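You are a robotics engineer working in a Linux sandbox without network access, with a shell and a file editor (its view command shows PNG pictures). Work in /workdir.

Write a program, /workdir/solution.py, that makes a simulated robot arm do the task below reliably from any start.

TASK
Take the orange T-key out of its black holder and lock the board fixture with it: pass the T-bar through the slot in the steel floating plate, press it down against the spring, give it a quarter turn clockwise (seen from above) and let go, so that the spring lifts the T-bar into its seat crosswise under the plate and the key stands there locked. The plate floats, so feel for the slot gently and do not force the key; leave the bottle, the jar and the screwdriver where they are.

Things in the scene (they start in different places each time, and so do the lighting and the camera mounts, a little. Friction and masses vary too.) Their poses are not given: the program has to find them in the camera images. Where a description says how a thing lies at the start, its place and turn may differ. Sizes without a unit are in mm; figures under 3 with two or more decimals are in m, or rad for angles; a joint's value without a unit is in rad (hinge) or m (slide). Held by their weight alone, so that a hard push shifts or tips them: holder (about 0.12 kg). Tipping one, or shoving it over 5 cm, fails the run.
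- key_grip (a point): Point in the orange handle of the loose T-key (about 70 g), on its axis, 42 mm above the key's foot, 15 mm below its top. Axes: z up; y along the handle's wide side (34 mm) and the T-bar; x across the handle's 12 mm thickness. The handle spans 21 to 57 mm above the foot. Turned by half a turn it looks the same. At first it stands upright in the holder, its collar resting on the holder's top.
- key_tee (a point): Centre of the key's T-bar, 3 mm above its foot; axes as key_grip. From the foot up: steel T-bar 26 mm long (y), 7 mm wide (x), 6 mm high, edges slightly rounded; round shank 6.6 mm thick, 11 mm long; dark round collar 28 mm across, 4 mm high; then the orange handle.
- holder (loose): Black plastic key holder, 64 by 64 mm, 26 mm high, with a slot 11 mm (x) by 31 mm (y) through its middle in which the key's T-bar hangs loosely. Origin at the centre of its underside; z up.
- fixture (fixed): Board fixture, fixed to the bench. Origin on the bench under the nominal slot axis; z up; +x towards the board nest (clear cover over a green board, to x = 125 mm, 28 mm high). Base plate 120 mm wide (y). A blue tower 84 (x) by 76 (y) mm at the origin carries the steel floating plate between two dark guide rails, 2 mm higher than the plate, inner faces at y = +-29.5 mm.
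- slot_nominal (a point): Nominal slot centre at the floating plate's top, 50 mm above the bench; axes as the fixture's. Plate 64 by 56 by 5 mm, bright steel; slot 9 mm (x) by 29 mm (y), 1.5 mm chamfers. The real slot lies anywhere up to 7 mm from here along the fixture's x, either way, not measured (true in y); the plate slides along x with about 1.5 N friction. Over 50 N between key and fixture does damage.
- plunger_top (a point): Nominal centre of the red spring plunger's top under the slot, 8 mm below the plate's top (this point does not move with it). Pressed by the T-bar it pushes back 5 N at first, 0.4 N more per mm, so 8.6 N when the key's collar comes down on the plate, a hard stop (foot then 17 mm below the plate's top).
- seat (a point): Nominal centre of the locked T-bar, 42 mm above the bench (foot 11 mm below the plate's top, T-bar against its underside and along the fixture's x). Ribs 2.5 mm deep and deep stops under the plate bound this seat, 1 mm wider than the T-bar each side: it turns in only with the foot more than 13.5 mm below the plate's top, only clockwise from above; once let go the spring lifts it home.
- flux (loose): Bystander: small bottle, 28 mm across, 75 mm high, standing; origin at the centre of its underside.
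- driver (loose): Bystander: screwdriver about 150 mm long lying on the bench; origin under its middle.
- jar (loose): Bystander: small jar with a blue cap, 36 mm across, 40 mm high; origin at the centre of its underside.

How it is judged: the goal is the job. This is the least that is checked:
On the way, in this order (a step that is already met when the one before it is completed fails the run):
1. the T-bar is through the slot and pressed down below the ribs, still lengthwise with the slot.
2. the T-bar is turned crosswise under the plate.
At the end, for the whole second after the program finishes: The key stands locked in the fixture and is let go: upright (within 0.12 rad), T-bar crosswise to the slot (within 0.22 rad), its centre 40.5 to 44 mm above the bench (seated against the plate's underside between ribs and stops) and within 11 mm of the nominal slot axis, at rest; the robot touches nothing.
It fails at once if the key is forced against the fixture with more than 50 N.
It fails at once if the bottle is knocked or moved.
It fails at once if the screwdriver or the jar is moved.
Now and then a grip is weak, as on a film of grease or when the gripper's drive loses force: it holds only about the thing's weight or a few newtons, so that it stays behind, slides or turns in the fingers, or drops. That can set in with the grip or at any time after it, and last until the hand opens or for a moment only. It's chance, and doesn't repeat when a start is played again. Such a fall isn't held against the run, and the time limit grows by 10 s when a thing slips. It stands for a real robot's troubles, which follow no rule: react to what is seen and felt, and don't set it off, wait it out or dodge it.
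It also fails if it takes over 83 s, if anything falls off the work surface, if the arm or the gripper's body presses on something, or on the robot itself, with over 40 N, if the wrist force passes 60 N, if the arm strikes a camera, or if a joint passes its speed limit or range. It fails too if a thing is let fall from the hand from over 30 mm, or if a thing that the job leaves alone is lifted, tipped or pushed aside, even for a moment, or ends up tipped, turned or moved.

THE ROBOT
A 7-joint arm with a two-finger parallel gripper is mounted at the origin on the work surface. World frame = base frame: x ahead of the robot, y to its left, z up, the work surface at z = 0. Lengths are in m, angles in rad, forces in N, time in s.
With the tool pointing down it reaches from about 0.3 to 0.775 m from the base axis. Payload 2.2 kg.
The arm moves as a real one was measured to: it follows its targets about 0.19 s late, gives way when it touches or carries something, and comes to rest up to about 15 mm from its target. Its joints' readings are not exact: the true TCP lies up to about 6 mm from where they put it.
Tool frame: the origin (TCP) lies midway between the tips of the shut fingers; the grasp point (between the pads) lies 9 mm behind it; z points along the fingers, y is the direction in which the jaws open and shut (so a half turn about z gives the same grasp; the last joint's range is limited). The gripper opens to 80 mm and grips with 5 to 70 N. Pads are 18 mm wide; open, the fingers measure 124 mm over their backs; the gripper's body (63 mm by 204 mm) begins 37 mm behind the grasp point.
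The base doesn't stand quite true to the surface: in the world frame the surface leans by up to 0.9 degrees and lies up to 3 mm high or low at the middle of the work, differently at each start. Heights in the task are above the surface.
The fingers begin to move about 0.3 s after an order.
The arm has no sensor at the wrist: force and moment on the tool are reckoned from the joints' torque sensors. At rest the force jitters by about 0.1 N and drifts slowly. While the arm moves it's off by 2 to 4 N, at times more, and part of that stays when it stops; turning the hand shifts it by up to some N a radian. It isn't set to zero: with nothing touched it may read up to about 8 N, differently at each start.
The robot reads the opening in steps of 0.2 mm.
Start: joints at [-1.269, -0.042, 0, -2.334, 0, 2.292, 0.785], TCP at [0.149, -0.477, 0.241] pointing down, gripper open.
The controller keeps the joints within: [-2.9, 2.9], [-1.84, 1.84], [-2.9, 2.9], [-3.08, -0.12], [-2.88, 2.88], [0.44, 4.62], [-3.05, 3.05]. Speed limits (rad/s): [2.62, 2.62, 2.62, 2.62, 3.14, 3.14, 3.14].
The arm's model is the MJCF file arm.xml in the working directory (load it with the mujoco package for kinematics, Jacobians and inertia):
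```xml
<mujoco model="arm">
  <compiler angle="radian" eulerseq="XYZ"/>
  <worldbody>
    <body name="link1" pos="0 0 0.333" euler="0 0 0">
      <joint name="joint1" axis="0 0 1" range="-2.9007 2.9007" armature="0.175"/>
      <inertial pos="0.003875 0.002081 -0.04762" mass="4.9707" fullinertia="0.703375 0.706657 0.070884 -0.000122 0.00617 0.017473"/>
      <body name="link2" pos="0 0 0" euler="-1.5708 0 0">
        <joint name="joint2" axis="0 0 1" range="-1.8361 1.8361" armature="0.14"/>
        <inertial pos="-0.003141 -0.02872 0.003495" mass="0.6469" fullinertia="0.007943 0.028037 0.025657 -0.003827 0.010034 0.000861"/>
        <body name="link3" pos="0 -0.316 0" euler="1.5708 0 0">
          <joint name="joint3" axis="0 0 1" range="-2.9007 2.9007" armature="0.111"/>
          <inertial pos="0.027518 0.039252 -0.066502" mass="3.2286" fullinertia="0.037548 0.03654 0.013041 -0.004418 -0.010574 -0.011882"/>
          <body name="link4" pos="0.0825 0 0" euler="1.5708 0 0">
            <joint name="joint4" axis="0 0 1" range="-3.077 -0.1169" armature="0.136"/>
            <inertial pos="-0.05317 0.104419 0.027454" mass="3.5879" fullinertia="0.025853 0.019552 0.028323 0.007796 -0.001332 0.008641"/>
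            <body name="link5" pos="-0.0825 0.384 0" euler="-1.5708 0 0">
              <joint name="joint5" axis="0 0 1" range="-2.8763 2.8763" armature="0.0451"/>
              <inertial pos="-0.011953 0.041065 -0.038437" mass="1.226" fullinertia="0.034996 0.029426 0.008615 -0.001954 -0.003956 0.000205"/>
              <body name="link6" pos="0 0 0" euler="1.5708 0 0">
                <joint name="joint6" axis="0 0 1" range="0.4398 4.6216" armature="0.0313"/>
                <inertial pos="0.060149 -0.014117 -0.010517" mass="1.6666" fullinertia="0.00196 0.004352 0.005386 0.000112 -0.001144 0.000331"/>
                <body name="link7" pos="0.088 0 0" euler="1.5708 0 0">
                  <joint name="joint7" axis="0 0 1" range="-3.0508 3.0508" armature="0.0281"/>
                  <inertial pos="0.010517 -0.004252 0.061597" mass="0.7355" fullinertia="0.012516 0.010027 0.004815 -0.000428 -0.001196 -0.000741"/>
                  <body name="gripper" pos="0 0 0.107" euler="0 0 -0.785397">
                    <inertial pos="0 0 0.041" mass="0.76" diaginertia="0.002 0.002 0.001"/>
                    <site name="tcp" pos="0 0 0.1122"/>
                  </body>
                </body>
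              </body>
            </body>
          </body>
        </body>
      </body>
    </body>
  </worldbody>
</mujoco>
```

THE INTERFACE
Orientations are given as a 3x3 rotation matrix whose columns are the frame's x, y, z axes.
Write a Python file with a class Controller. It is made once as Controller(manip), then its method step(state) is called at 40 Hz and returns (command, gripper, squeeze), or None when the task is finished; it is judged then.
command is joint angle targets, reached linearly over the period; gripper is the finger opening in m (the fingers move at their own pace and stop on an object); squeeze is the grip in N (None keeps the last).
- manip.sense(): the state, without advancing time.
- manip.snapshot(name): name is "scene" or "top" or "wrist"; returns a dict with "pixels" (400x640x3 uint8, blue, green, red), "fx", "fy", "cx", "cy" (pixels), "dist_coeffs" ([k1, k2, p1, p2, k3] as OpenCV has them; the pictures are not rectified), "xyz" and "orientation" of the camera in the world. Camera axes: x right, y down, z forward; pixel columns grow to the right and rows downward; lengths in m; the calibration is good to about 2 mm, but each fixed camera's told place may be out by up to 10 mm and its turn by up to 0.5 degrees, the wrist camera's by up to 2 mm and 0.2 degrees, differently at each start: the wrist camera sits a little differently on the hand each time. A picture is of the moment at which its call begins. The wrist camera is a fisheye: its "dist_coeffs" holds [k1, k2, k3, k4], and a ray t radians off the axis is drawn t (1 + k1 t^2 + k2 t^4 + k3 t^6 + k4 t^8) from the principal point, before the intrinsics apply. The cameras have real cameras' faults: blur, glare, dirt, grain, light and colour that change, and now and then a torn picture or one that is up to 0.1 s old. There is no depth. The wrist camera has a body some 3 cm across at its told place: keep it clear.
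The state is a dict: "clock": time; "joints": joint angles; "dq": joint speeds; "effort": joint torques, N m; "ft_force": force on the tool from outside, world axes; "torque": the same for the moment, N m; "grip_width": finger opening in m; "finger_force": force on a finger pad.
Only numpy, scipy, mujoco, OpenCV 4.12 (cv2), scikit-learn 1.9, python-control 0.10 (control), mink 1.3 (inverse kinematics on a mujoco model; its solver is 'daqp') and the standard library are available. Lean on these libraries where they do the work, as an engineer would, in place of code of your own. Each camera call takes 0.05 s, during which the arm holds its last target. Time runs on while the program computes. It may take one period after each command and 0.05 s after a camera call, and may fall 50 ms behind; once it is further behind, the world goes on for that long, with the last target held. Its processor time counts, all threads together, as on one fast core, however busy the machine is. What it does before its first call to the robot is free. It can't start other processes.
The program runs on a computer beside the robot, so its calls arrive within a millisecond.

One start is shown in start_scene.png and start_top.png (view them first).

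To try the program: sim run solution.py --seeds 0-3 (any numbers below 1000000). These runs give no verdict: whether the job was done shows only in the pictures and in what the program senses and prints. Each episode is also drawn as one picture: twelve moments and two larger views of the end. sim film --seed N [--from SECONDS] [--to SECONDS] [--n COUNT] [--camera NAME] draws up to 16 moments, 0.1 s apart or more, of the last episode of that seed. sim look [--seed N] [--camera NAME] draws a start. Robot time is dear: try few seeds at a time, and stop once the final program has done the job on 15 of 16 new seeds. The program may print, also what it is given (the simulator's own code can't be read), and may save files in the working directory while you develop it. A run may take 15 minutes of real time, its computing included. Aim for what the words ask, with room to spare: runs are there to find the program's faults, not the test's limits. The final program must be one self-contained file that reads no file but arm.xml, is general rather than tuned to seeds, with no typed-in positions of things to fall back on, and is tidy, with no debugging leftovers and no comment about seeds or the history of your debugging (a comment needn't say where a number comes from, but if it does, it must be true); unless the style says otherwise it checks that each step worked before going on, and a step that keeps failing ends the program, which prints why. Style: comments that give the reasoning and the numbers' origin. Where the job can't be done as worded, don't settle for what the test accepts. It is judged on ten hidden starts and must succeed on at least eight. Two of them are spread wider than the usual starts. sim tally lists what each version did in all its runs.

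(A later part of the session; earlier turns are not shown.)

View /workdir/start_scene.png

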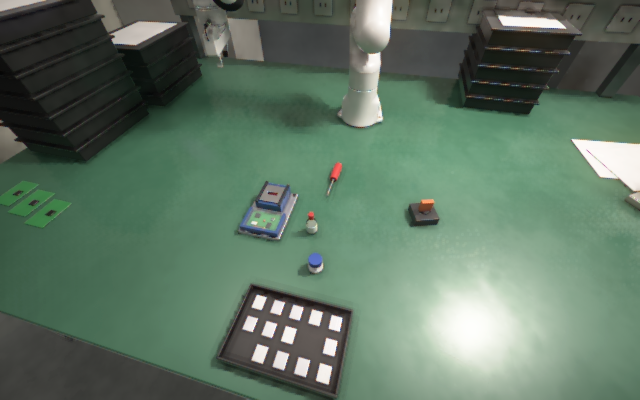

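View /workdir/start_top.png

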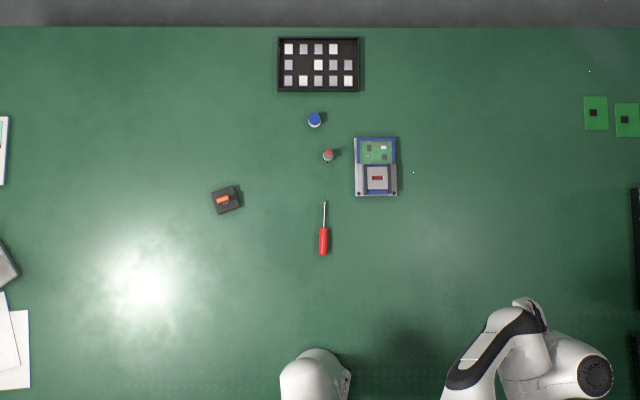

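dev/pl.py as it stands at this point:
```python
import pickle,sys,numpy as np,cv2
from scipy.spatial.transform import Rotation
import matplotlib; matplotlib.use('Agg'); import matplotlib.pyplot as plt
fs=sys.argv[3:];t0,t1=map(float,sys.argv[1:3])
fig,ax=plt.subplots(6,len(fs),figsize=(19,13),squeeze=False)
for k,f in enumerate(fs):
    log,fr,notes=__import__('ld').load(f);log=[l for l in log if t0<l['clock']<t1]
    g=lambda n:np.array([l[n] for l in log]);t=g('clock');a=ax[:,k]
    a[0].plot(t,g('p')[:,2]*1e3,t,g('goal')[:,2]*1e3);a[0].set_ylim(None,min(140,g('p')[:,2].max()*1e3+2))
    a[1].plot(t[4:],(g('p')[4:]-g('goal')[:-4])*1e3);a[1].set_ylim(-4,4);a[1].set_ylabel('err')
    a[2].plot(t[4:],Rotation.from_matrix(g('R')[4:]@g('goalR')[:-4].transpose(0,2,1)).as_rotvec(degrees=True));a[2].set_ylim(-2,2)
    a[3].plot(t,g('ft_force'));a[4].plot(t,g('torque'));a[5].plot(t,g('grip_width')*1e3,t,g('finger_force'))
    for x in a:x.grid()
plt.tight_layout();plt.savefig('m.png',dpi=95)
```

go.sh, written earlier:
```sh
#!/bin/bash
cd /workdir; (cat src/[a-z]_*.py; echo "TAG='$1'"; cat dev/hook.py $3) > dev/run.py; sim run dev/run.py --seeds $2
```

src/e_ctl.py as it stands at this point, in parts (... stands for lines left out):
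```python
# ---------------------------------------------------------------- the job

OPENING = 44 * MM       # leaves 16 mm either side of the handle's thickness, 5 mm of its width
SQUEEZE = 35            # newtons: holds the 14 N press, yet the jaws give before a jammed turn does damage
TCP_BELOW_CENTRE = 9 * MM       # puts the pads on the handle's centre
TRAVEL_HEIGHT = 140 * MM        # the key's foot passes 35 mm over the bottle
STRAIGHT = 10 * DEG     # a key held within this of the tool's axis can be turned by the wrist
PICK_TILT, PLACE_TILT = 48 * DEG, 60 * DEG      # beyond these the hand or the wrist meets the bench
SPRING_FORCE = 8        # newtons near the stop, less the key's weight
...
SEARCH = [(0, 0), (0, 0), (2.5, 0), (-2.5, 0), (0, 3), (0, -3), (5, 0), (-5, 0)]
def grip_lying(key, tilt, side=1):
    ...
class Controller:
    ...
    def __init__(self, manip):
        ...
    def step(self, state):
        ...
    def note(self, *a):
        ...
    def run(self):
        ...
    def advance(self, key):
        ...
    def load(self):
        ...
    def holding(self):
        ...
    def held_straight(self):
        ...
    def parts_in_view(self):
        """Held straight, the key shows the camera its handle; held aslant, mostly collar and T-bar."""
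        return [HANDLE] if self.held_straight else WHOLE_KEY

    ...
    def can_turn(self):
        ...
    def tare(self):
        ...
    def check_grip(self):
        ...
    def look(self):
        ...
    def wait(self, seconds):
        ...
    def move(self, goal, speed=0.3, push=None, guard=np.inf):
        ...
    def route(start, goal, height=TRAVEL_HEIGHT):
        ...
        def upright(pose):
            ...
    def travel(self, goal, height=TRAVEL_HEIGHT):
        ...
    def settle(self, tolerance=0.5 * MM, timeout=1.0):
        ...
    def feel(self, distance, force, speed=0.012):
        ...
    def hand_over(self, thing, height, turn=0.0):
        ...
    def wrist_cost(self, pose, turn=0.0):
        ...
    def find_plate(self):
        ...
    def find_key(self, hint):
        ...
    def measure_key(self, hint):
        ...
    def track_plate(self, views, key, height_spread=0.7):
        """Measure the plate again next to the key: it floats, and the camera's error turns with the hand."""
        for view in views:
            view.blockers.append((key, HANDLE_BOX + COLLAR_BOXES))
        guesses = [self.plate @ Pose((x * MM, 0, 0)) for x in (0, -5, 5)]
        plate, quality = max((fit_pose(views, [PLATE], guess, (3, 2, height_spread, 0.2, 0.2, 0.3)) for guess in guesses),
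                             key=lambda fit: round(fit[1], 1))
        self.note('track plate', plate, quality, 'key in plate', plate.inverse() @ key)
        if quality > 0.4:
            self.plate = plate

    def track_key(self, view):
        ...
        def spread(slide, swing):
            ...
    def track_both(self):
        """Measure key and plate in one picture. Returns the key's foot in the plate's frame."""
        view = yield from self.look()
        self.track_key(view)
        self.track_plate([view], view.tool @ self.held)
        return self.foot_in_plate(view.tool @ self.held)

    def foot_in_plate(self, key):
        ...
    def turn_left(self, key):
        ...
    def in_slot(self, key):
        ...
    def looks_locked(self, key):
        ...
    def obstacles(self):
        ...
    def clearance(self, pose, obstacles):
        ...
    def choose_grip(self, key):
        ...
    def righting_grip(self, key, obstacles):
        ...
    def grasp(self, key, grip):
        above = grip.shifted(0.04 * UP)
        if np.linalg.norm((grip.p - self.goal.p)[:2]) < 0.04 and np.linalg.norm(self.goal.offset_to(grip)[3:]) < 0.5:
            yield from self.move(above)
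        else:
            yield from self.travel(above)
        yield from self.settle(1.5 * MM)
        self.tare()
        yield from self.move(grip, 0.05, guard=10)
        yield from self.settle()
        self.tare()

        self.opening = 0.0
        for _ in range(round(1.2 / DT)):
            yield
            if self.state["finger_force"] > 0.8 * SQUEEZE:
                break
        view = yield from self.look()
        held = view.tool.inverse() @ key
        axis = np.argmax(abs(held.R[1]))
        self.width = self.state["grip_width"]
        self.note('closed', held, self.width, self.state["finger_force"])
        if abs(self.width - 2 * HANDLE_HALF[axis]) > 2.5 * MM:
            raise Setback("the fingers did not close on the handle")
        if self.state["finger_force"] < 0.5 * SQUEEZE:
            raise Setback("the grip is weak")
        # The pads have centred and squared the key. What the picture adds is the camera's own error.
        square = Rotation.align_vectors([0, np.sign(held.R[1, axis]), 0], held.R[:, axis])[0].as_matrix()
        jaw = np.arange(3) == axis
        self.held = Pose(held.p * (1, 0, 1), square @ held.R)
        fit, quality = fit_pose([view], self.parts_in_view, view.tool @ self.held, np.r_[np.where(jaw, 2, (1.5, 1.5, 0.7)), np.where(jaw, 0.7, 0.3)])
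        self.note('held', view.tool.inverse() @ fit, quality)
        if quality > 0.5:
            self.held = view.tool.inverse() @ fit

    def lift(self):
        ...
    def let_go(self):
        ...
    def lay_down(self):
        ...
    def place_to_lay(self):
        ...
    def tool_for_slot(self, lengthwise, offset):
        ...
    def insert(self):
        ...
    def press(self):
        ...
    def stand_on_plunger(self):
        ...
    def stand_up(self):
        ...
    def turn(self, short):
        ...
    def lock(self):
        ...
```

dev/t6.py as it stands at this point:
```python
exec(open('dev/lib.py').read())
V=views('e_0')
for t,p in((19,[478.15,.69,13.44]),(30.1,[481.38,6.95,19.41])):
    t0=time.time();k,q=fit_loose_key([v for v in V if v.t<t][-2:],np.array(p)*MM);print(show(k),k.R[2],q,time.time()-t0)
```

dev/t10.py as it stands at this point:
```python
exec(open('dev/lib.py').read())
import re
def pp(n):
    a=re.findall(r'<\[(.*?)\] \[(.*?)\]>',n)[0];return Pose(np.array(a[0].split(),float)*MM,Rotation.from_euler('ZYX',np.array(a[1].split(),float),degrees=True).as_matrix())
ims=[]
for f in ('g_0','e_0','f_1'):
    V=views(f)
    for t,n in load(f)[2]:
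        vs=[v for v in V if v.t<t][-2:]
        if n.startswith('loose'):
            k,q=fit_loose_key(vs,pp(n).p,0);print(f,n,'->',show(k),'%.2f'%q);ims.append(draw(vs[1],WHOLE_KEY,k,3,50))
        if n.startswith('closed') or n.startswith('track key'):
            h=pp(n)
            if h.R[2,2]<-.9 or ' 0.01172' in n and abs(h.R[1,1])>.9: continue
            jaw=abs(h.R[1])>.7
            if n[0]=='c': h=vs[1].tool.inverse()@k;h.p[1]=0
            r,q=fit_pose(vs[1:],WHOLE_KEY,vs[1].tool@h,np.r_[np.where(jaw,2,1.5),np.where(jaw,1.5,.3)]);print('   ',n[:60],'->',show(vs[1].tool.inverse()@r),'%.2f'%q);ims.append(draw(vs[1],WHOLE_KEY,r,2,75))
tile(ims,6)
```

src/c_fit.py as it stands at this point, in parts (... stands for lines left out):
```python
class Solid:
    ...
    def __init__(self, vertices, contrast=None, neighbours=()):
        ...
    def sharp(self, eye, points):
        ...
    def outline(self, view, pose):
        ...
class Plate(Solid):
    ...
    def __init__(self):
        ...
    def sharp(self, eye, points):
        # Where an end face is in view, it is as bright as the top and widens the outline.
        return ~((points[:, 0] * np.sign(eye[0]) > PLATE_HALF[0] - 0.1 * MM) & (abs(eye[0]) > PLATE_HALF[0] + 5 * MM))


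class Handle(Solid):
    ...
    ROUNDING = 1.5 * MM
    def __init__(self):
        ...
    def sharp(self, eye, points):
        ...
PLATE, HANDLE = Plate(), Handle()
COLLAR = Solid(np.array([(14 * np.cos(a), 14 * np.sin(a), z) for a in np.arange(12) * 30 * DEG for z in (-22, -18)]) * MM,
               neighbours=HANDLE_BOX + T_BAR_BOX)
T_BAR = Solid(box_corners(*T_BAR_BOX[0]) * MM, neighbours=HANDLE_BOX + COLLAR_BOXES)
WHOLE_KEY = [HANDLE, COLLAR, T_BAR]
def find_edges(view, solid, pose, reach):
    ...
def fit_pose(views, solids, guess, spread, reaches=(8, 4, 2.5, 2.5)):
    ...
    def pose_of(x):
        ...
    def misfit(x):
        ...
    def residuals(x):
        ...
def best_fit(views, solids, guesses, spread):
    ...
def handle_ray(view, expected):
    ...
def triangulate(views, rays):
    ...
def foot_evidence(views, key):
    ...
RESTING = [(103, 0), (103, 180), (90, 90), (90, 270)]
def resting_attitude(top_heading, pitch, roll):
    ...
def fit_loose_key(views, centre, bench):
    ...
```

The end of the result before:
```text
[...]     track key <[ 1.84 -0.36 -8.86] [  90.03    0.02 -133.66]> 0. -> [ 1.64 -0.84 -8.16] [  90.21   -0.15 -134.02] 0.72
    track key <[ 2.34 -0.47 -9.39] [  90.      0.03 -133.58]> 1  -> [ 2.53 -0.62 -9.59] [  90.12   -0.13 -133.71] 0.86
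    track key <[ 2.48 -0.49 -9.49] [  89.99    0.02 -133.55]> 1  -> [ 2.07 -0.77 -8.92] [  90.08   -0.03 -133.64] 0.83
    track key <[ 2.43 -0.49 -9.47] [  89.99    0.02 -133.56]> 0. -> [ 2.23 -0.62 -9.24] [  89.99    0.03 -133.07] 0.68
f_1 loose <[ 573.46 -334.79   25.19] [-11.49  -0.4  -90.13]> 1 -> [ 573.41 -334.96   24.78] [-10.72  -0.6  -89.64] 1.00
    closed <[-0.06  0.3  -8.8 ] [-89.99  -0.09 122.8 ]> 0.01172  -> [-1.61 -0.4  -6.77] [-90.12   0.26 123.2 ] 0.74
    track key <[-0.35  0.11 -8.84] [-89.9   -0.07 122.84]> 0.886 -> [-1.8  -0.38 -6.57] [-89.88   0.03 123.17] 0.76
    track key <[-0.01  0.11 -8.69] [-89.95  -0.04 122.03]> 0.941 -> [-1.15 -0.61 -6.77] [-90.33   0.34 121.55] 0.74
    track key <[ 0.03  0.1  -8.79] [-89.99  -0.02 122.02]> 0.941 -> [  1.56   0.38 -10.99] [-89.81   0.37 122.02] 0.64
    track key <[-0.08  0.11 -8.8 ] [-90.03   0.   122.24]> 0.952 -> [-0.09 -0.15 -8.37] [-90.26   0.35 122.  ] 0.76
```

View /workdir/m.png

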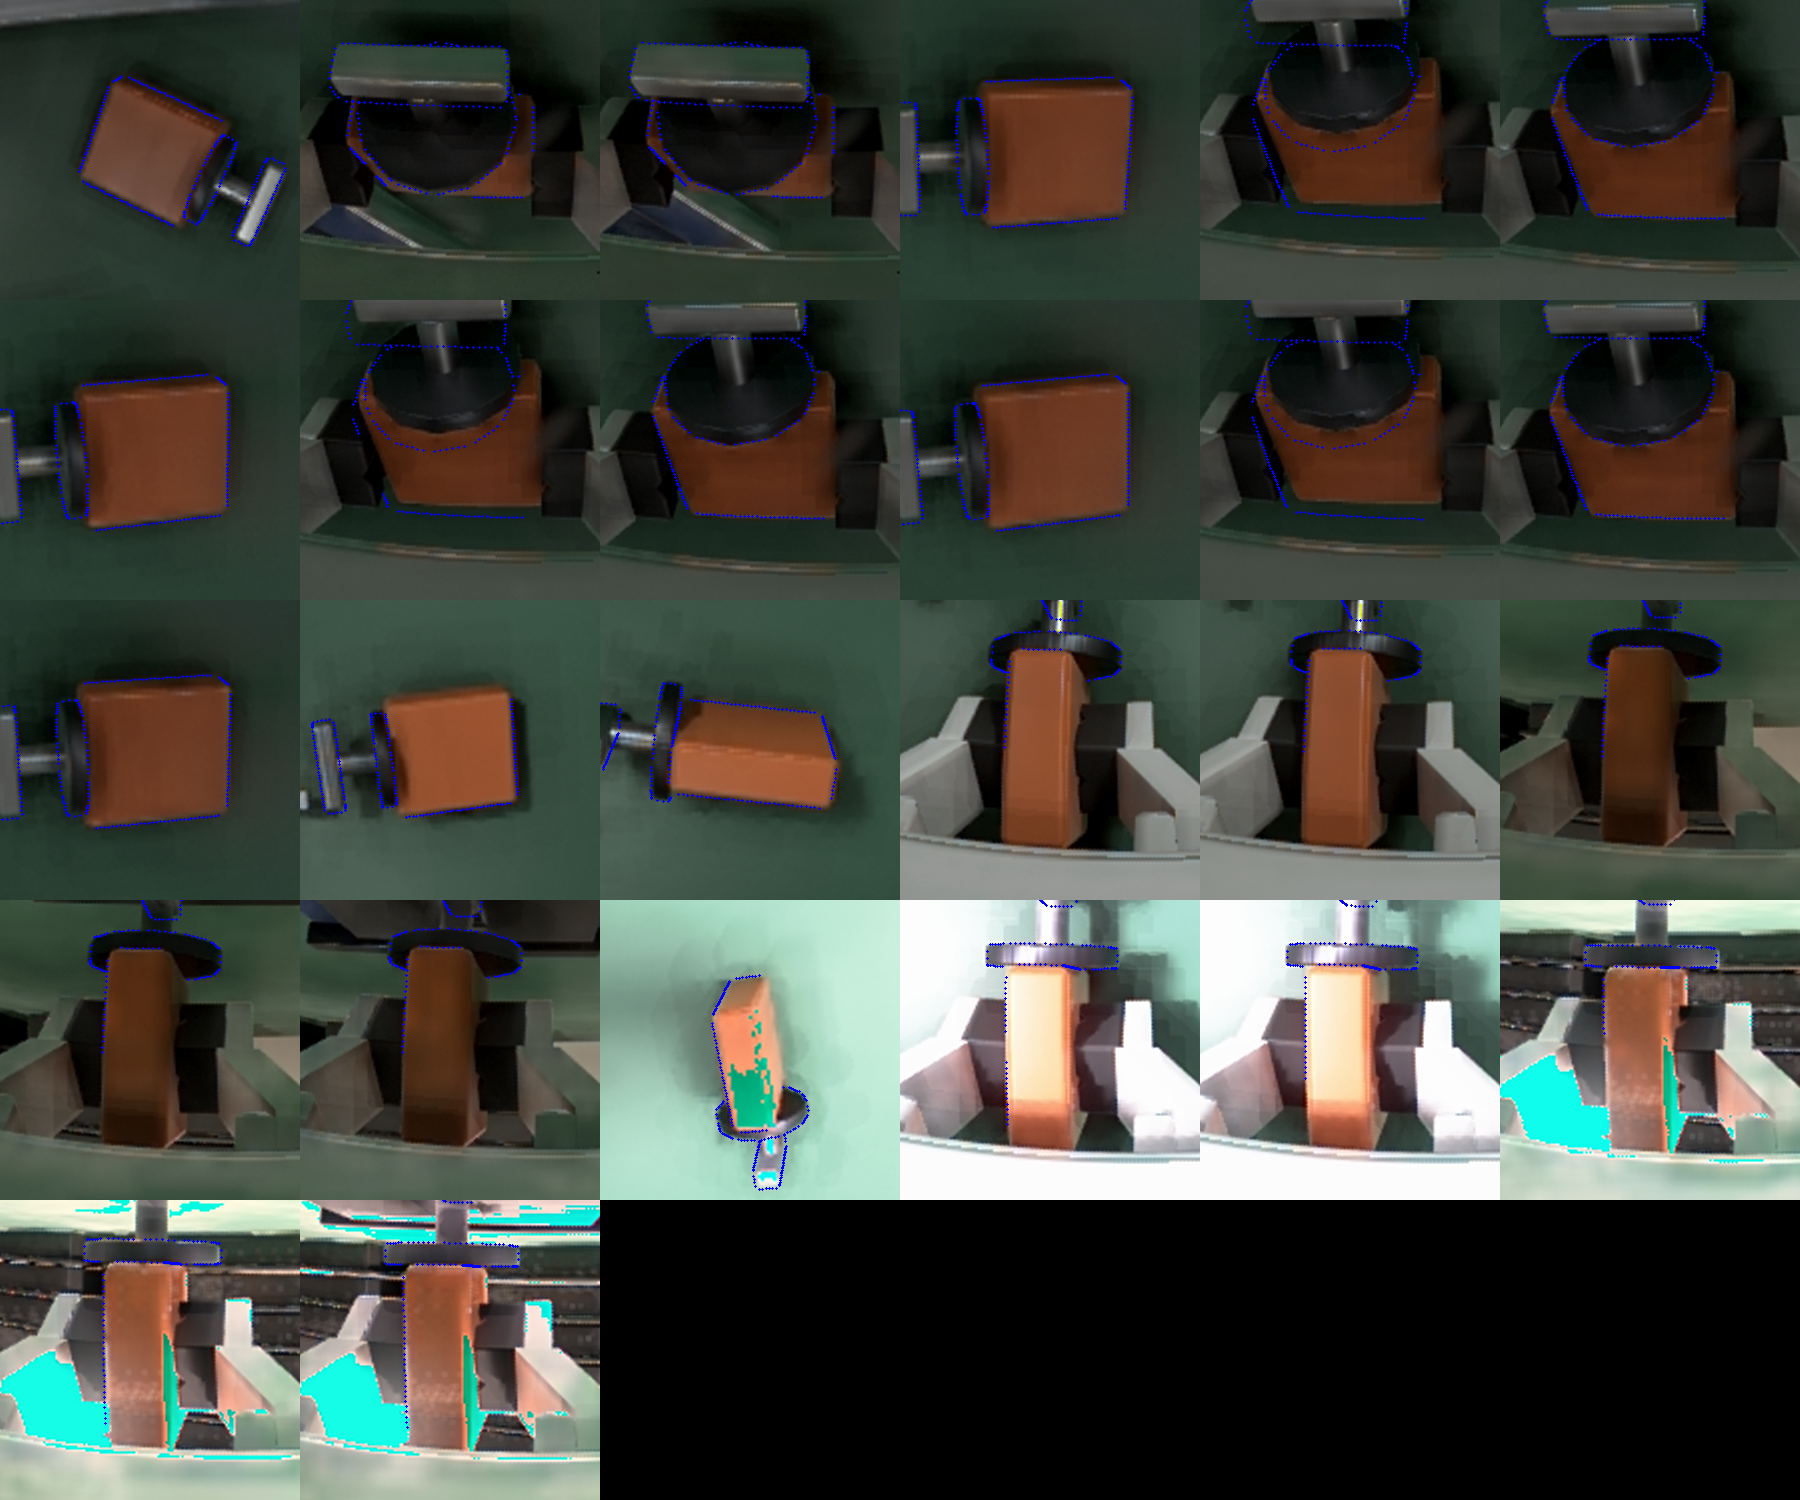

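```bash
cd /workdir; python - <<'E'
exec(open('dev/sub.py').read())
sub('src/e_ctl.py','''        """Held straight, the key shows the camera its handle; held aslant, mostly collar and T-bar."""
        return [HANDLE] if self.held_straight else WHOLE_KEY
''','''        """Gripped across its width, the key hides most of its handle from the camera behind its collar."""
        return WHOLE_KEY if self.width > 20 * MM and not self.held_straight else [HANDLE]
''','OPENING = 44 * MM       # leaves 16 mm either side of the handle\'s thickness, 5 mm of its width','OPENING = 48 * MM       # leaves 18 mm either side of the handle\'s thickness, 7 mm of its width',
'''        fit, quality = fit_pose([view], self.parts_in_view, view.tool @ self.held, np.r_[np.where(jaw, 2, (1.5, 1.5, 0.7)), np.where(jaw, 0.7, 0.3)])
''','''        spread = np.r_[np.where(jaw, 2, (1.5, 1.5, 0.7)), np.where(jaw, 0.7, 0.3)]
        fit, quality = fit_pose([view], self.parts_in_view, view.tool @ self.held, spread)
        if quality < 0.6:
            guesses = [view.tool @ self.held.shifted(np.array([x, 0, z]) * MM) for x in (-3, 0, 3) for z in (-3, 0, 3)]
            fit, quality = best_fit([view], self.parts_in_view, guesses, spread)
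''')
E
echo "MODES=['lay','drop','lay','drop']" > dev/modes.py; dev/go.sh h 36-39 "dev/inj.py dev/modes.py" > h.txt;  grep -v "plate1\| 9 N" h.txt | cut -c1-170
```

```text
seed 36: ran (67.26 s, 1.88 s of it while the program computed)
  peaks (forces smoothed over 0.04 s; joint_speed as a share of its limit): {'wrist_N': 17.39, 'joint_speed': 0.66}
  printed:
    data/h_3.pkl
    MODE drop
    4.7 plate2 <[ 513.07 -329.13   49.95] [-4.3   0.19 -0.87]> 0.7397
    9.0 key [532.46 273.29  49.04] <[532.91 273.12  46.78] [21.91  1.84  0.27]> 0.8098
    12.0 closed <[ 0.02 -0.23 -8.68] [  89.97   -1.85 -179.72]> 0.01172 34.95
    12.0 held <[ 0.24  0.63 -8.42] [  89.96   -0.08 -179.89]> 0.9866
    13.0 track key <[ 0.06  0.65 -8.22] [ 89.97  -0.1  179.97]> 1 1 0.3353
    drop at 14.74592898279722
    Setback: the key has left the fingers.
    20.9 key [524.71  19.78  24.01] <[524.46  20.36  19.15] [-1.32  2.94  0.27]> 0.9262
    20.9 loose <[523.9   20.17  16.41] [-2.11  1.11 90.1 ]> 0.994
    20.9 tilt 48 90.1 9.691
    26.7 closed <[-0.29 -0.19 -8.82] [  90.03    0.   -137.96]> 0.01172 34.89
    26.7 held <[ 2.92  1.31 -9.34] [  89.94   -0.09 -138.06]> 1
    27.6 track key <[ 3.08  1.29 -9.33] [  89.92   -0.11 -137.78]> 1 1 0.3253
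    28.2 slot rooms {0: np.float64(0.015389173352954883), 3.141592653589793: np.float64(0.015415572747329099)}
    35.2 track key <[ 3.16  1.29 -9.33] [  89.91   -0.12 -137.78]> 0.9643 0.9643 0.08932
    36.2 track key <[ 3.22  1.28 -9.34] [  89.92   -0.11 -137.85]> 0.9643 0.9643 0.03583
    36.2 track plate <[ 509.48 -329.91   49.67] [-4.46  0.39 -0.84]> 0.8736 key in plate <[ 3.3   0.71 49.31] [-179.9     0.41   -0.99]>
    39.9 track key <[ 3.18  1.29 -9.29] [  89.92   -0.11 -137.85]> 0.9643 0.9643 0.06273
    39.9 track plate <[ 510.03 -329.22   49.71] [-4.46  0.52 -0.89]> 0.8933 key in plate <[-0.48 -1.2  31.35] [-179.92    0.64   -0.92]>
    45.7 key [ 512.46 -328.88   80.91] <[ 513.01 -330.19   82.43] [175.4    0.38   2.09]> 0.7889
    45.7 track plate <[ 511.82 -331.93   50.17] [-4.51  0.52 -0.85]> 0.8964 key in plate <[ 0.75  1.35 32.29] [179.9    0.9    1.24]>
    52.5 closed <[ 0.05 -0.13 -8.67] [ -90.03   -0.38 -177.92]> 0.01172 35
    52.5 held <[ 2.74  1.25 -8.47] [ -89.88    0.02 -178.41]> 0.9615
    54.3 14 N [  2.99   3.41 -16.31] 11.07
    55.1 track key <[ 2.84  1.26 -8.69] [ -89.83    0.03 -179.04]> 0.948 0.948 0.566
    55.1 track plate <[ 513.57 -328.85   50.57] [-4.38  0.56 -0.85]> 1 key in plate <[ 1.06  0.88 22.56] [179.59   0.63   0.16]>
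    57.9 track key <[ 3.19  1.11 -9.3 ] [ -89.9     0.03 -178.89]> 1 1 0.6802
    57.9 track plate <[ 513.46 -330.36   51.12] [-4.36  0.55 -0.85]> 0.9759 key in plate <[ 0.47  0.04 22.59] [102.07  -0.78   0.47]>
    61.3 rise 6.416 True -1.977
    65.8 key [ 513.47 -329.84   81.36] <[ 513.62 -329.94   78.95] [85.38  0.01 -0.7 ]> 0.9573
    65.8 track plate <[ 513.47 -331.3    50.55] [-4.36  0.5  -0.85]> 0.9909 key in plate <[-0.21  0.95 28.42] [89.74 -0.84 -1.2 ]>
    65.8 locked? 10.57 1.462 -0.2618
    The key is locked.
seed 37: stopped at 83.00 s: out of time (83.0 s, 4.3 s of it while the program computed)
  peaks (forces smoothed over 0.04 s; joint_speed as a share of its limit): {'wrist_N': 10.45, 'joint_speed': 0.68}
  printed:
    data/h_0.pkl
    MODE lay
    5.7 plate2 <[434.53 158.01  43.84] [ 9.45  0.03 -1.06]> 0.9683
    9.8 key [ 606.85 -221.79   48.7 ] <[ 606.8  -221.66   45.89] [126.05  -0.03   0.36]> 0.8936
    13.0 closed <[-0.19 -0.24 -8.55] [ -90.05    0.05 -179.64]> 0.01172 34.87
    13.0 held <[ 0.15 -1.14 -8.65] [ -90.     -0.14 -179.51]> 0.9473
    13.9 track key <[ 0.08 -1.11 -8.72] [ -89.99   -0.2  -179.37]> 0.9648 0.9648 0.1988
    drop at 15.22490454994792
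    Setback: the key has left the fingers.
    23.1 key [ 397.43 -161.5    11.63] <[ 388.62 -161.11    1.07] [-169.18    5.43   -0.29]> 0.6203
    23.1 loose <[ 395.34 -160.79    8.91] [  94.03   77.5  -179.58]> 0.8502
    23.1 rooms [   10.      10.      10.      10.      10.      10.       8.31 -1000.      10.      10.  ]
    27.7 closed <[ 0.23 -0.07 -6.83] [  0.06 -77.49  -0.04]> 0.03394 1.458
    Setback: the grip is weak.
    32.8 key [ 395.39 -159.85    9.27] <[ 394.47 -149.06   -2.87] [-80.22   1.14   1.39]> 0.5379
    32.8 loose <[ 395.26 -159.38   12.26] [ 24.14  68.75 111.33]> 0.8907
    32.8 tilt 48 98.05 64.79
    41.7 closed <[-8.27 -6.14 -1.34] [-179.43  -50.12  179.84]> 0.01515 32.74
    Setback: the fingers did not close on the handle.
    48.5 key [ 417.85 -157.56    8.37] <[ 419.15 -162.17    7.56] [-105.61    2.27    2.1 ]> 0.3683
    48.5 loose <[ 417.73 -157.57    8.28] [ 109.38   77.44 -179.02]> 0.8423
    48.5 tilt 48 102.6 34.48
    55.9 closed <[-4.47 -0.11 -4.71] [-179.98  -54.54  179.99]> 0.03373 34.79
    55.9 held <[-3.3  -1.   -3.17] [179.94 -54.29 179.88]> 0.6993
    56.8 track key <[-3.17 -0.95 -3.43] [179.93 -53.93 179.81]> 0.6994 0.6994 0.06481
    57.6 slot rooms {0: -1.0, 3.141592653589793: np.float64(0.013851830489311255)}
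    64.9 track key <[-2.89 -0.95 -3.58] [179.89 -53.7  179.73]> 0.7732 0.7732 0.203
    66.1 track key <[-2.94 -1.01 -3.52] [179.87 -53.69 179.57]> 0.7627 0.7627 0.1872
    66.1 track plate <[436.62 154.87  45.16] [ 9.51  0.04 -1.01]> 0.803 key in plate <[-1.38  3.71 47.65] [179.8   -0.02  -1.31]>
    The T-bar missed the slot.
    70.3 track key <[-2.83 -0.93 -3.78] [179.83 -53.51 179.59]> 0.7934 0.7934 0.1833
    70.3 track plate <[440.85 155.53  45.24] [ 9.53  0.02 -0.95]> 0.7719 key in plate <[-4.09 -0.69 46.93] [179.98  -0.08  -0.99]>
    The T-bar missed the slot.
    74.1 track key <[-2.89 -0.93 -3.64] [179.8  -53.59 179.6 ]> 0.7833 0.7833 0.1024
    74.1 track plate <[440.71 155.43  45.27] [ 9.51  0.06 -0.93]> 0.7772 key in plate <[-0.53 -0.71 48.06] [-179.92    0.12   -0.93]>
    The T-bar missed the slot.
    77.9 track key <[-3.1  -0.95 -3.22] [179.77 -53.82 179.62]> 0.8168 0.8168 0.3225
    77.9 track plate <[442.39 155.69  45.27] [ 9.52  0.05 -0.89]> 0.7726 key in plate <[-0.19 -0.97 48.1 ] [-179.98    0.24   -0.93]>
    The T-bar missed the slot.
    81.7 track key <[-3.   -0.95 -3.45] [179.73 -53.72 179.63]> 0.7723 0.7723 0.1926
    81.7 track plate <[442.35 155.69  45.32] [ 9.54  0.07 -0.86]> 0.7666 key in plate <[-2.7  -0.51 47.37] [-179.96   -0.03   -0.88]>
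seed 38: stopped at 83.00 s: out of time (83.0 s, 4.74 s of it while the program computed)
  peaks (forces smoothed over 0.04 s; joint_speed as a share of its limit): {'wrist_N': 9.58, 'joint_speed': 0.67}
  printed:
    data/h_2.pkl
    MODE lay
    4.6 plate2 <[ 395.96 -229.86   49.93] [ 6.15 -0.   -0.92]> 0.8672
    8.6 key [584.38 106.32  49.36] <[584.19 106.66  46.27] [7.3  0.77 0.09]> 0.9063
    11.6 closed <[-0.01 -0.23 -8.7 ] [  89.96   -0.77 -179.91]> 0.01172 34.95
    11.6 held <[ 0.19 -0.05 -8.43] [ 89.94   0.01 179.68]> 0.9466
    12.6 track key <[ 0.08 -0.05 -8.04] [ 89.93   0.   179.02]> 0.9866 0.9866 0.6771
    drop at 14.716046930602943
    Setback: the key has left the fingers.
    20.5 key [ 411.55 -373.74   14.86] <[ 412.   -373.6    13.52] [29.15 -3.78  4.27]> 0.3632
    20.5 loose <[ 411.81 -373.24   14.9 ] [-114.77   77.07 -179.51]> 1
    20.5 rooms [10.   10.   10.   10.   10.   10.   10.   10.    6.26 -2.4 ]
    27.2 closed <[ 0.02  0.17 -6.73] [  0.   -77.06  -0.01]> 0.03373 34.99
    27.2 held <[-0.31  0.45 -4.97] [ -0.05 -77.14   0.19]> 0.6704
    28.2 track key <[-0.99  0.21 -4.21] [ -0.04 -77.24   0.26]> 0.7046 0.7046 1.068
    29.0 tilt 48 103 58
    40.9 key [ 517.19 -404.97   17.15] <[ 515.77 -409.77    0.28] [-114.54   -3.11   -3.16]> 0.325
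    40.9 loose <[ 518.28 -404.88   15.44] [ 67.95  77.67 180.  ]> 0.7543
    40.9 tilt 48 102.3 63.69
    49.0 closed <[-4.6  -0.06 -4.8 ] [-179.99  -54.3  -180.  ]> 0.03333 34.94
    49.0 held <[-4.88 -0.31 -1.18] [-179.99  -53.73  179.22]> 0.6649
    50.1 track key <[-4.86 -0.11 -1.25] [179.99 -53.2  179.05]> 0.6454 0.6454 0.3073
    50.9 slot rooms {0: -1.0, 3.141592653589793: np.float64(0.014748328462739824)}
    57.3 track key <[-4.67  0.15 -1.29] [179.95 -52.7  179.18]> 0.7142 0.7142 0.3974
    58.5 track key <[-4.15  0.22 -1.81] [179.94 -54.26 179.21]> 0.7406 0.7406 1.799
    58.5 track plate <[ 395.49 -230.67   49.97] [ 6.17 -0.01 -0.92]> 0.3786 key in plate <[ 1.39 -0.4  48.77] [-179.95    1.5    -0.85]>
    The T-bar missed the slot.
    62.2 track key <[-4.04  0.22 -1.94] [179.91 -54.12 179.25]> 0.7248 0.7248 0.06479
    62.2 track plate <[ 394.23 -230.7    50.12] [ 6.18  0.01 -0.9 ]> 0.5112 key in plate <[ 1.55  0.2  47.81] [179.96  -0.2   -0.88]>
    The T-bar missed the slot.
    66.1 track key <[-4.04  0.24 -2.04] [179.89 -54.16 179.29]> 0.6454 0.6454 0.1352
    66.1 track plate <[ 389.57 -234.09   52.24] [ 6.28 -0.01 -0.86]> 0.6421 key in plate <[ 4.58  2.2  44.77] [179.98   0.03  -0.83]>
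    The T-bar missed the slot.
    69.7 track key <[-3.98  0.33 -2.04] [179.87 -53.69 179.41]> 0.7415 0.7415 0.3309
    69.7 track plate <[ 389.25 -234.25   52.54] [ 6.29 -0.01 -0.84]> 0.8197 key in plate <[ 3.69 -1.31 48.54] [179.99  -0.19  -0.64]>
    The T-bar missed the slot.
    72.9 track key <[-4.01  0.43 -2.21] [179.86 -53.27 179.48]> 0.7793 0.7793 0.2507
    72.9 track plate <[ 384.98 -234.48   52.41] [ 6.3   0.04 -0.84]> 0.7712 key in plate <[ 1.25 -0.47 48.18] [179.95  -0.33  -0.83]>
    The T-bar missed the slot.
    76.9 track key <[-4.08  0.44 -2.26] [179.85 -53.21 179.48]> 0.7811 0.7811 0.09836
    76.9 track plate <[ 385.66 -234.56   52.25] [ 6.33  0.04 -0.82]> 0.7878 key in plate <[-0.03  1.81 48.29] [-180.      0.33   -0.76]>
    The T-bar missed the slot.
    80.0 track key <[-3.99  0.4  -2.15] [179.84 -52.98 179.44]> 0.7908 0.7908 0.239
    80.0 track plate <[ 388.41 -234.31   52.37] [ 6.34  0.01 -0.78]> 0.7871 key in plate <[-2.95 -3.79 47.34] [-179.96   -0.13   -0.79]>
    The T-bar missed the slot.
seed 39: ran (32.91 s, 2.18 s of it while the program computed)
  peaks (forces smoothed over 0.04 s; joint_speed as a share of its limit): {'wrist_N': 2.43, 'joint_speed': 0.43}
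  printed:
    data/h_1.pkl
    MODE drop
    6.0 plate2 <[557.89 246.72  52.88] [-8.77 -0.27 -0.39]> 0.9976
    10.0 key [ 508.13 -101.03   46.93] <[ 507.92 -100.34   47.99] [165.75  -0.22  -3.44]> 0.861
    13.0 closed <[-0.13 -0.21 -8.8 ] [-90.04   0.22 176.56]> 0.01172 34.98
    13.0 held <[ 0.56  1.13 -8.32] [-90.05   0.04 177.04]> 0.9466
    13.9 track key <[ 0.51  1.08 -8.05] [-90.08   0.05 178.02]> 1 1 0.7788
    drop at 16.03102190000993
    Setback: the key has left the fingers.
    21.8 key [553.79 339.91  12.3 ] <[551.96 341.1   -3.93] [146.93  -0.2   -0.29]> 0.3947
    21.8 loose <[554.85 341.38  13.14] [  51.86   77.81 -179.96]> 0.996
    21.8 tilt 48 102.2 -17.77
    21.8 tilt 43 102.2 -14.7
    21.8 rooms [  1.61   1.61   4.38   4.38  -6.38  -6.38   5.84   5.84 -11.61 -11.61]
    28.8 closed <[ 3.55 -0.37 -3.77] [ -0.01 -42.83   0.  ]> 0.03373 34.98
    28.8 held <[ 2.06  0.41 -4.67] [  0.43 -42.29  -0.21]> 0.6473
    30.3 track key <[ 2.33  0.45 -4.52] [  0.55 -42.12  -0.19]> 0.7785 0.7785 0.2239
    Giving up: there is no free place to lay the key down.
seed 36 drawn, picture: /workdir/pics/film_30_36.png
seed 37 drawn, picture: /workdir/pics/film_30_37.png
seed 38 drawn, picture: /workdir/pics/film_30_38.png
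seed 39 drawn, picture: /workdir/pics/film_30_39.png
4 run
```

```bash
cd /workdir; cat > dev/t11.py <<'E'
exec(open('dev/lib.py').read())
import re
def pp(n):
    a=re.findall(r'<\[(.*?)\] \[(.*?)\]>',n)[0];return Pose(np.array(a[0].split(),float)*MM,Rotation.from_euler('ZYX',np.array(a[1].split(),float),degrees=True).as_matrix())
ims=[]
for f,ts in (('h_0',(66.1,70.3,77.9)),('h_2',(58.5,66.1,76.9))):
    V=views(f);N=load(f)[2]
    for T in ts:
        v=[v for v in V if v.t<T][-1];h=pp([n for t,n in N if abs(t-T)<.1 and n.startswith('track key')][0]);pl=pp([n for t,n in N if abs(t-T)<.1 and n.startswith('track plate')][0])
        k=v.tool@h;im=v.pixels.clip(0,255).astype('u1');o=np.array([160,140]);z=2
        im=cv2.warpAffine(im,np.array([[z,0,-o[0]*z],[0,z,-o[1]*z]],float),(600,460),flags=cv2.INTER_CUBIC)
        v.blockers.append((k,HANDLE_BOX+COLLAR_BOXES))
        for a in PLATE.outline(v,pl)[1]: cv2.circle(im,np.round((a-o)*z).astype(int),1,(0,0,255),-1)
        v.blockers.pop()
        for s in WHOLE_KEY:
            for a in s.outline(v,k)[1]: cv2.circle(im,np.round((a-o)*z).astype(int),1,(255,0,0),-1)
        ims.append(im)
tile(ims,3,'v.png')
E
python dev/t11.py; python dev/pl.py 57 83 h_0 h_2
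```

View /workdir/v.png

View /workdir/m.png

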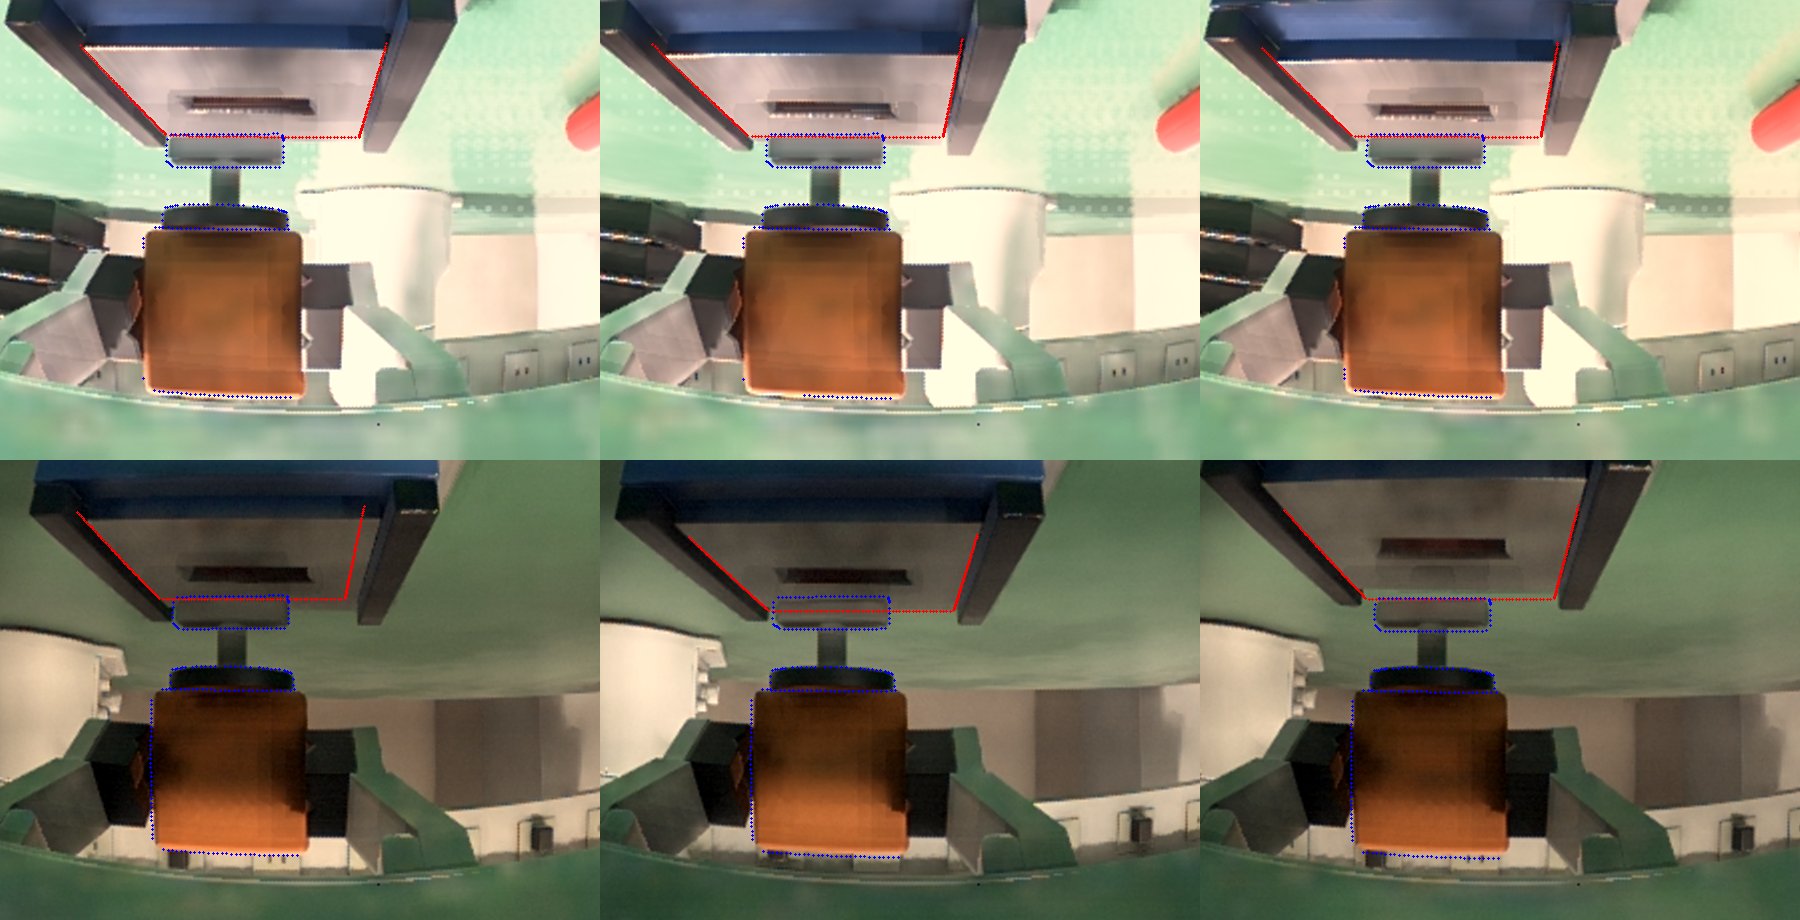

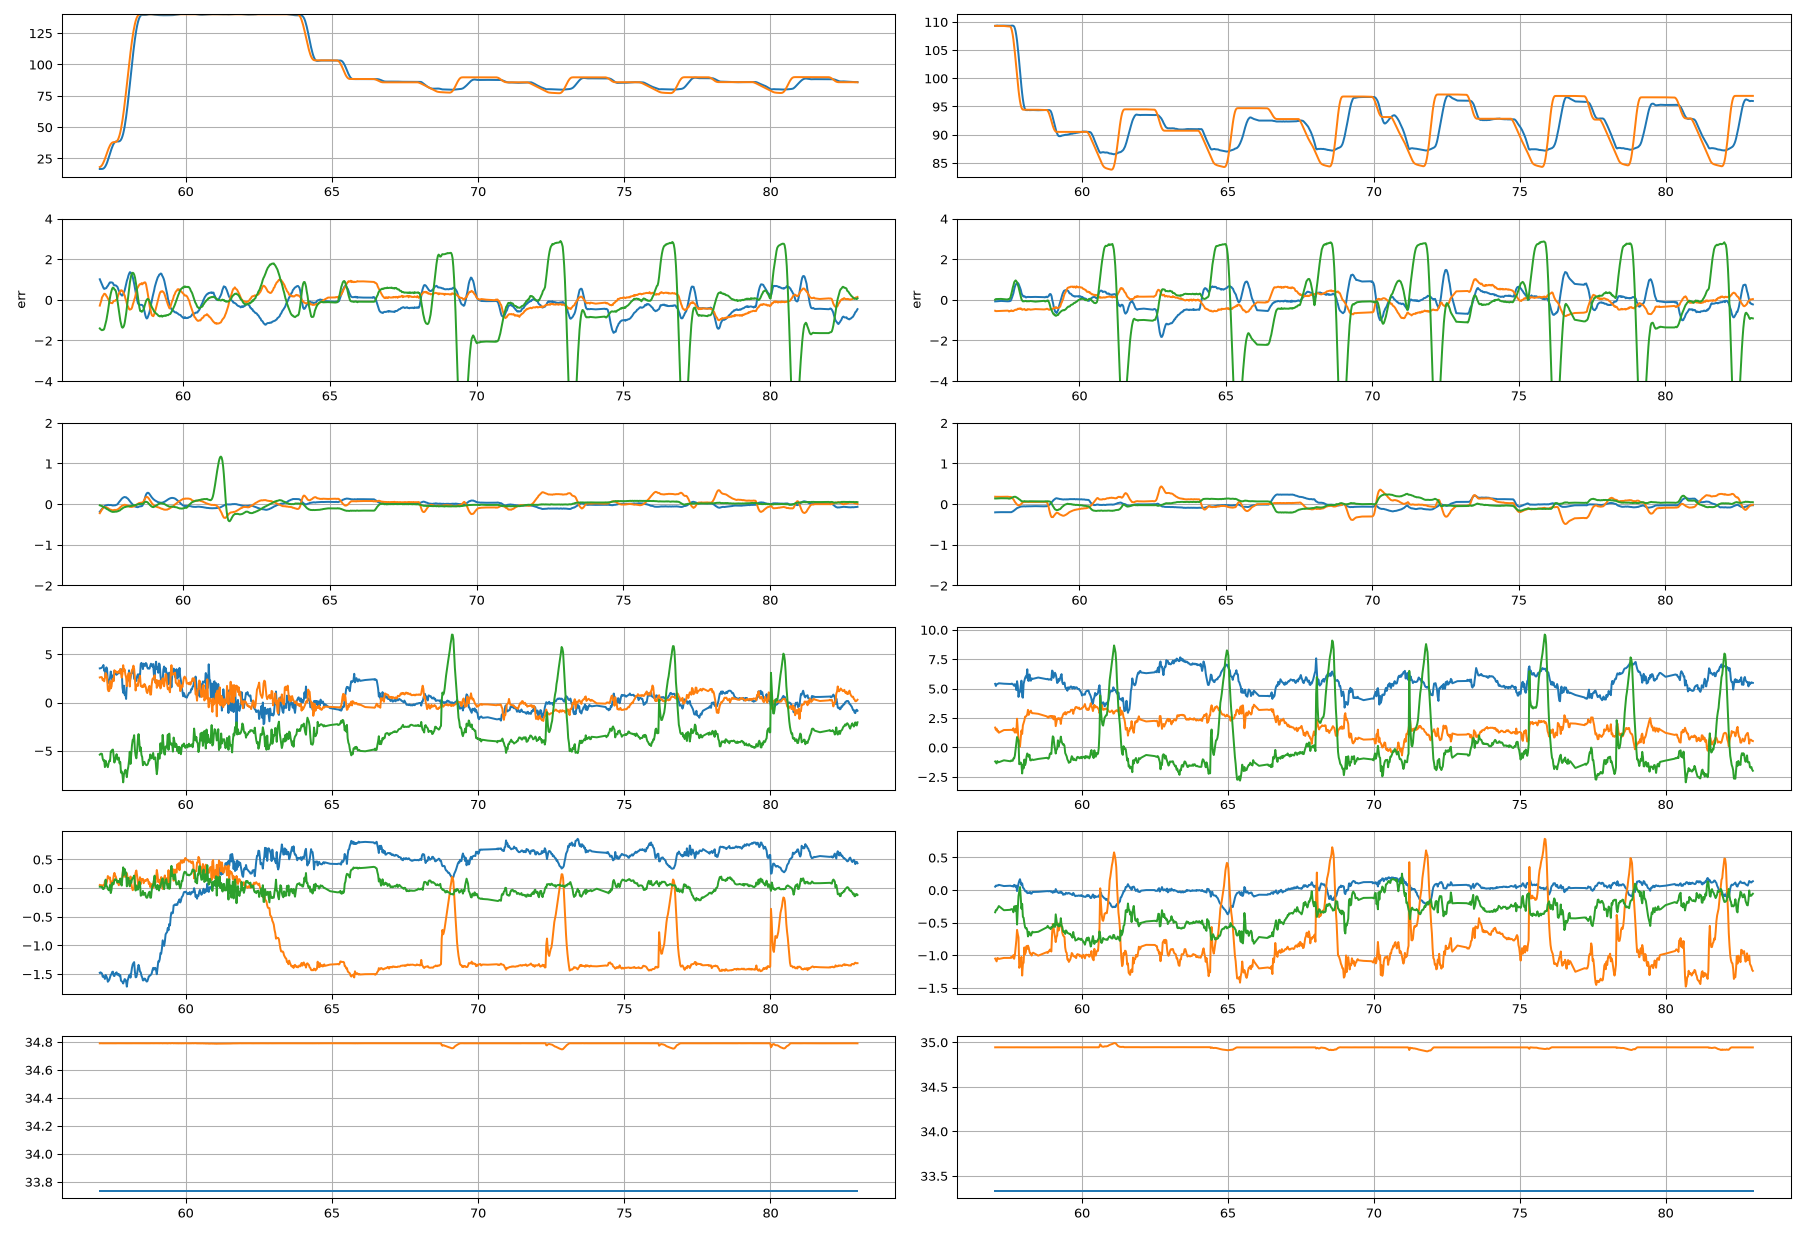

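```bash
cd /workdir; python - <<'E'
exec(open('dev/sub.py').read())
sub('src/c_fit.py','''        # Where an end face is in view, it is as bright as the top and widens the outline.
        return ~((points[:, 0] * np.sign(eye[0]) > PLATE_HALF[0] - 0.1 * MM) & (abs(eye[0]) > PLATE_HALF[0] + 5 * MM))
''','''        # An end face seen from steeply above is a thin bright strip that widens the outline.
        slant = (abs(eye[0]) - PLATE_HALF[0]) / eye[2]
        return ~((points[:, 0] * np.sign(eye[0]) > PLATE_HALF[0] - 0.1 * MM) & (0.04 < slant < 0.8))
''')
sub('src/e_ctl.py','''            view.blockers.append((key, HANDLE_BOX + COLLAR_BOXES))
''','''            # The key is masked 2 mm too large, lest its edges be taken for the plate's.
            view.blockers.append((key, np.array(HANDLE_BOX + COLLAR_BOXES + T_BAR_BOX) + [[-2], [2]]))
''','''        self.track_plate([view], view.tool @ self.held)
''','''        self.track_plate([view], view.tool @ self.held, 2.5 if leans(view.tool) else 0.7)
''')
E
cat > dev/t12.py <<'E'
exec(open('dev/lib.py').read())
import re
def pp(n):
    a=re.findall(r'<\[(.*?)\] \[(.*?)\]>',n)[0];return Pose(np.array(a[0].split(),float)*MM,Rotation.from_euler('ZYX',np.array(a[1].split(),float),degrees=True).as_matrix())
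C=Controller(None);C.note=lambda *a:None
for f in ('h_0','h_2','h_3','e_0','f_1'):
    V=views(f);N=load(f)[2];p0=pp([n for t,n in N if n.startswith('plate2')][0]);C.plate=p0
    for t,n in N:
        if n.startswith('track key'):
            v=[v for v in V if v.t<t][-1]
            if leans(v.tool) and np.linalg.norm((v.tool.p-p0.p)[:2])<.04:
                k=v.tool@pp(n);C.track_plate([v],k,2.5);print(f,'%.1f'%t,show(p0.inverse()@C.plate),'%.2f'%fit_pose([v],[PLATE],C.plate,[.1]*6,(2.5,))[1],C.foot_in_plate(k)*1e3)
    if f in('h_0','h_2'):
        L=load(f)[0];l=min([l for l in L if l['clock']>t-5],key=lambda l:l['p'][2]);print('  contact',C.foot_in_plate(Pose(l['p'],l['R'])@pp([n for t,n in N if n.startswith('track key')][-1]))*1e3)
E
python dev/t12.py
```

```text
h_0 64.9 [-0.59 -3.64  1.54] [-0.09  0.01 -0.1 ] 0.72 [ 0.58  3.7  23.2 ]
h_0 66.1 [-0.66 -3.45  1.57] [-0.06  0.03 -0.22] 0.82 [0.81 4.54 8.38]
h_0 70.3 [-0.5  -3.43  1.57] [-0.09  0.05 -0.34] 0.85 [ 2.19 -0.12  7.69]
h_0 74.1 [ 0.02 -3.51  1.71] [-0.12  0.06 -0.46] 0.85 [ 5.23 -0.18  8.76]
h_0 77.9 [-0.26 -3.5   1.67] [-0.08  0.05 -0.54] 0.86 [ 7.64 -0.53  8.85]
h_0 81.7 [-0.17 -3.45  1.71] [-0.05  0.06 -0.61] 0.84 [ 4.78 -0.14  8.09]
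  contact [ 7.85  0.36 -0.21]
h_2 57.3 [-0.64 -3.86  2.71] [-0.03 -0.02 -0.04] 0.75 [ 0.2   2.85 22.19]
h_2 58.5 [-0.68 -3.6   2.69] [-0.02 -0.01 -0.15] 0.89 [2.52 2.97 7.16]
h_2 62.2 [-0.74 -3.62  2.76] [-0.01  0.01 -0.26] 0.90 [0.33 3.74 6.24]
h_2 66.1 [-0.75 -3.5   2.7 ] [ 0.05  0.03 -0.36] 0.90 [-0.85  2.38  5.62]
h_2 69.7 [-0.63 -3.58  2.77] [ 0.01  0.03 -0.43] 0.91 [-2.87 -1.09  9.29]
h_2 72.9 [-0.88 -3.31  2.49] [ 0.    0.02 -0.43] 0.90 [-8.55 -0.59  9.53]
h_2 76.9 [-0.68 -3.46  2.41] [ 0.04  0.02 -0.39] 0.91 [-9.58  1.99  9.64]
h_2 80.0 [-0.49 -3.55  2.65] [ 0.05  0.02 -0.41] 0.89 [-10.5   -3.45   8.07]
  contact [-11.07   3.4    0.08]
h_3 35.2 [-3.74 -0.69 -1.06] [-0.24  0.16  0.16] 0.99 [ 4.13  1.25 26.24]
h_3 36.2 [-3.5  -0.94 -0.37] [-0.31  0.31  0.15] 0.90 [ 3.55  1.29 10.37]
h_3 39.9 [-3.02 -0.25 -0.25] [-0.24  0.38  0.09] 0.89 [-0.04 -0.66 -7.67]
e_0 44.0 [ 2.04 -1.06  1.21] [-0.06 -0.12  0.01] 1.00 [-2.1   1.83 23.7 ]
e_0 45.0 [ 1.94 -1.17  1.3 ] [-0.09 -0.18  0.1 ] 1.00 [-2.07  1.64  8.33]
e_0 48.6 [ 1.94 -1.91  1.08] [-0.03 -0.21  0.18] 0.99 [ 0.64  0.27 -8.22]
f_1 37.5 [ 2.62 -0.78  2.81] [-0.2  -0.24 -0.14] 0.94 [-2.87  1.38 22.39]
f_1 38.5 [ 2.57 -0.92  3.16] [-0.19 -0.43 -0.12] 0.82 [-2.65  1.06  6.23]
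f_1 42.9 [ 4.05 -0.04  2.84] [-0.24 -0.59 -0.21] 0.65 [ 0.37  1.27 -8.81]
```

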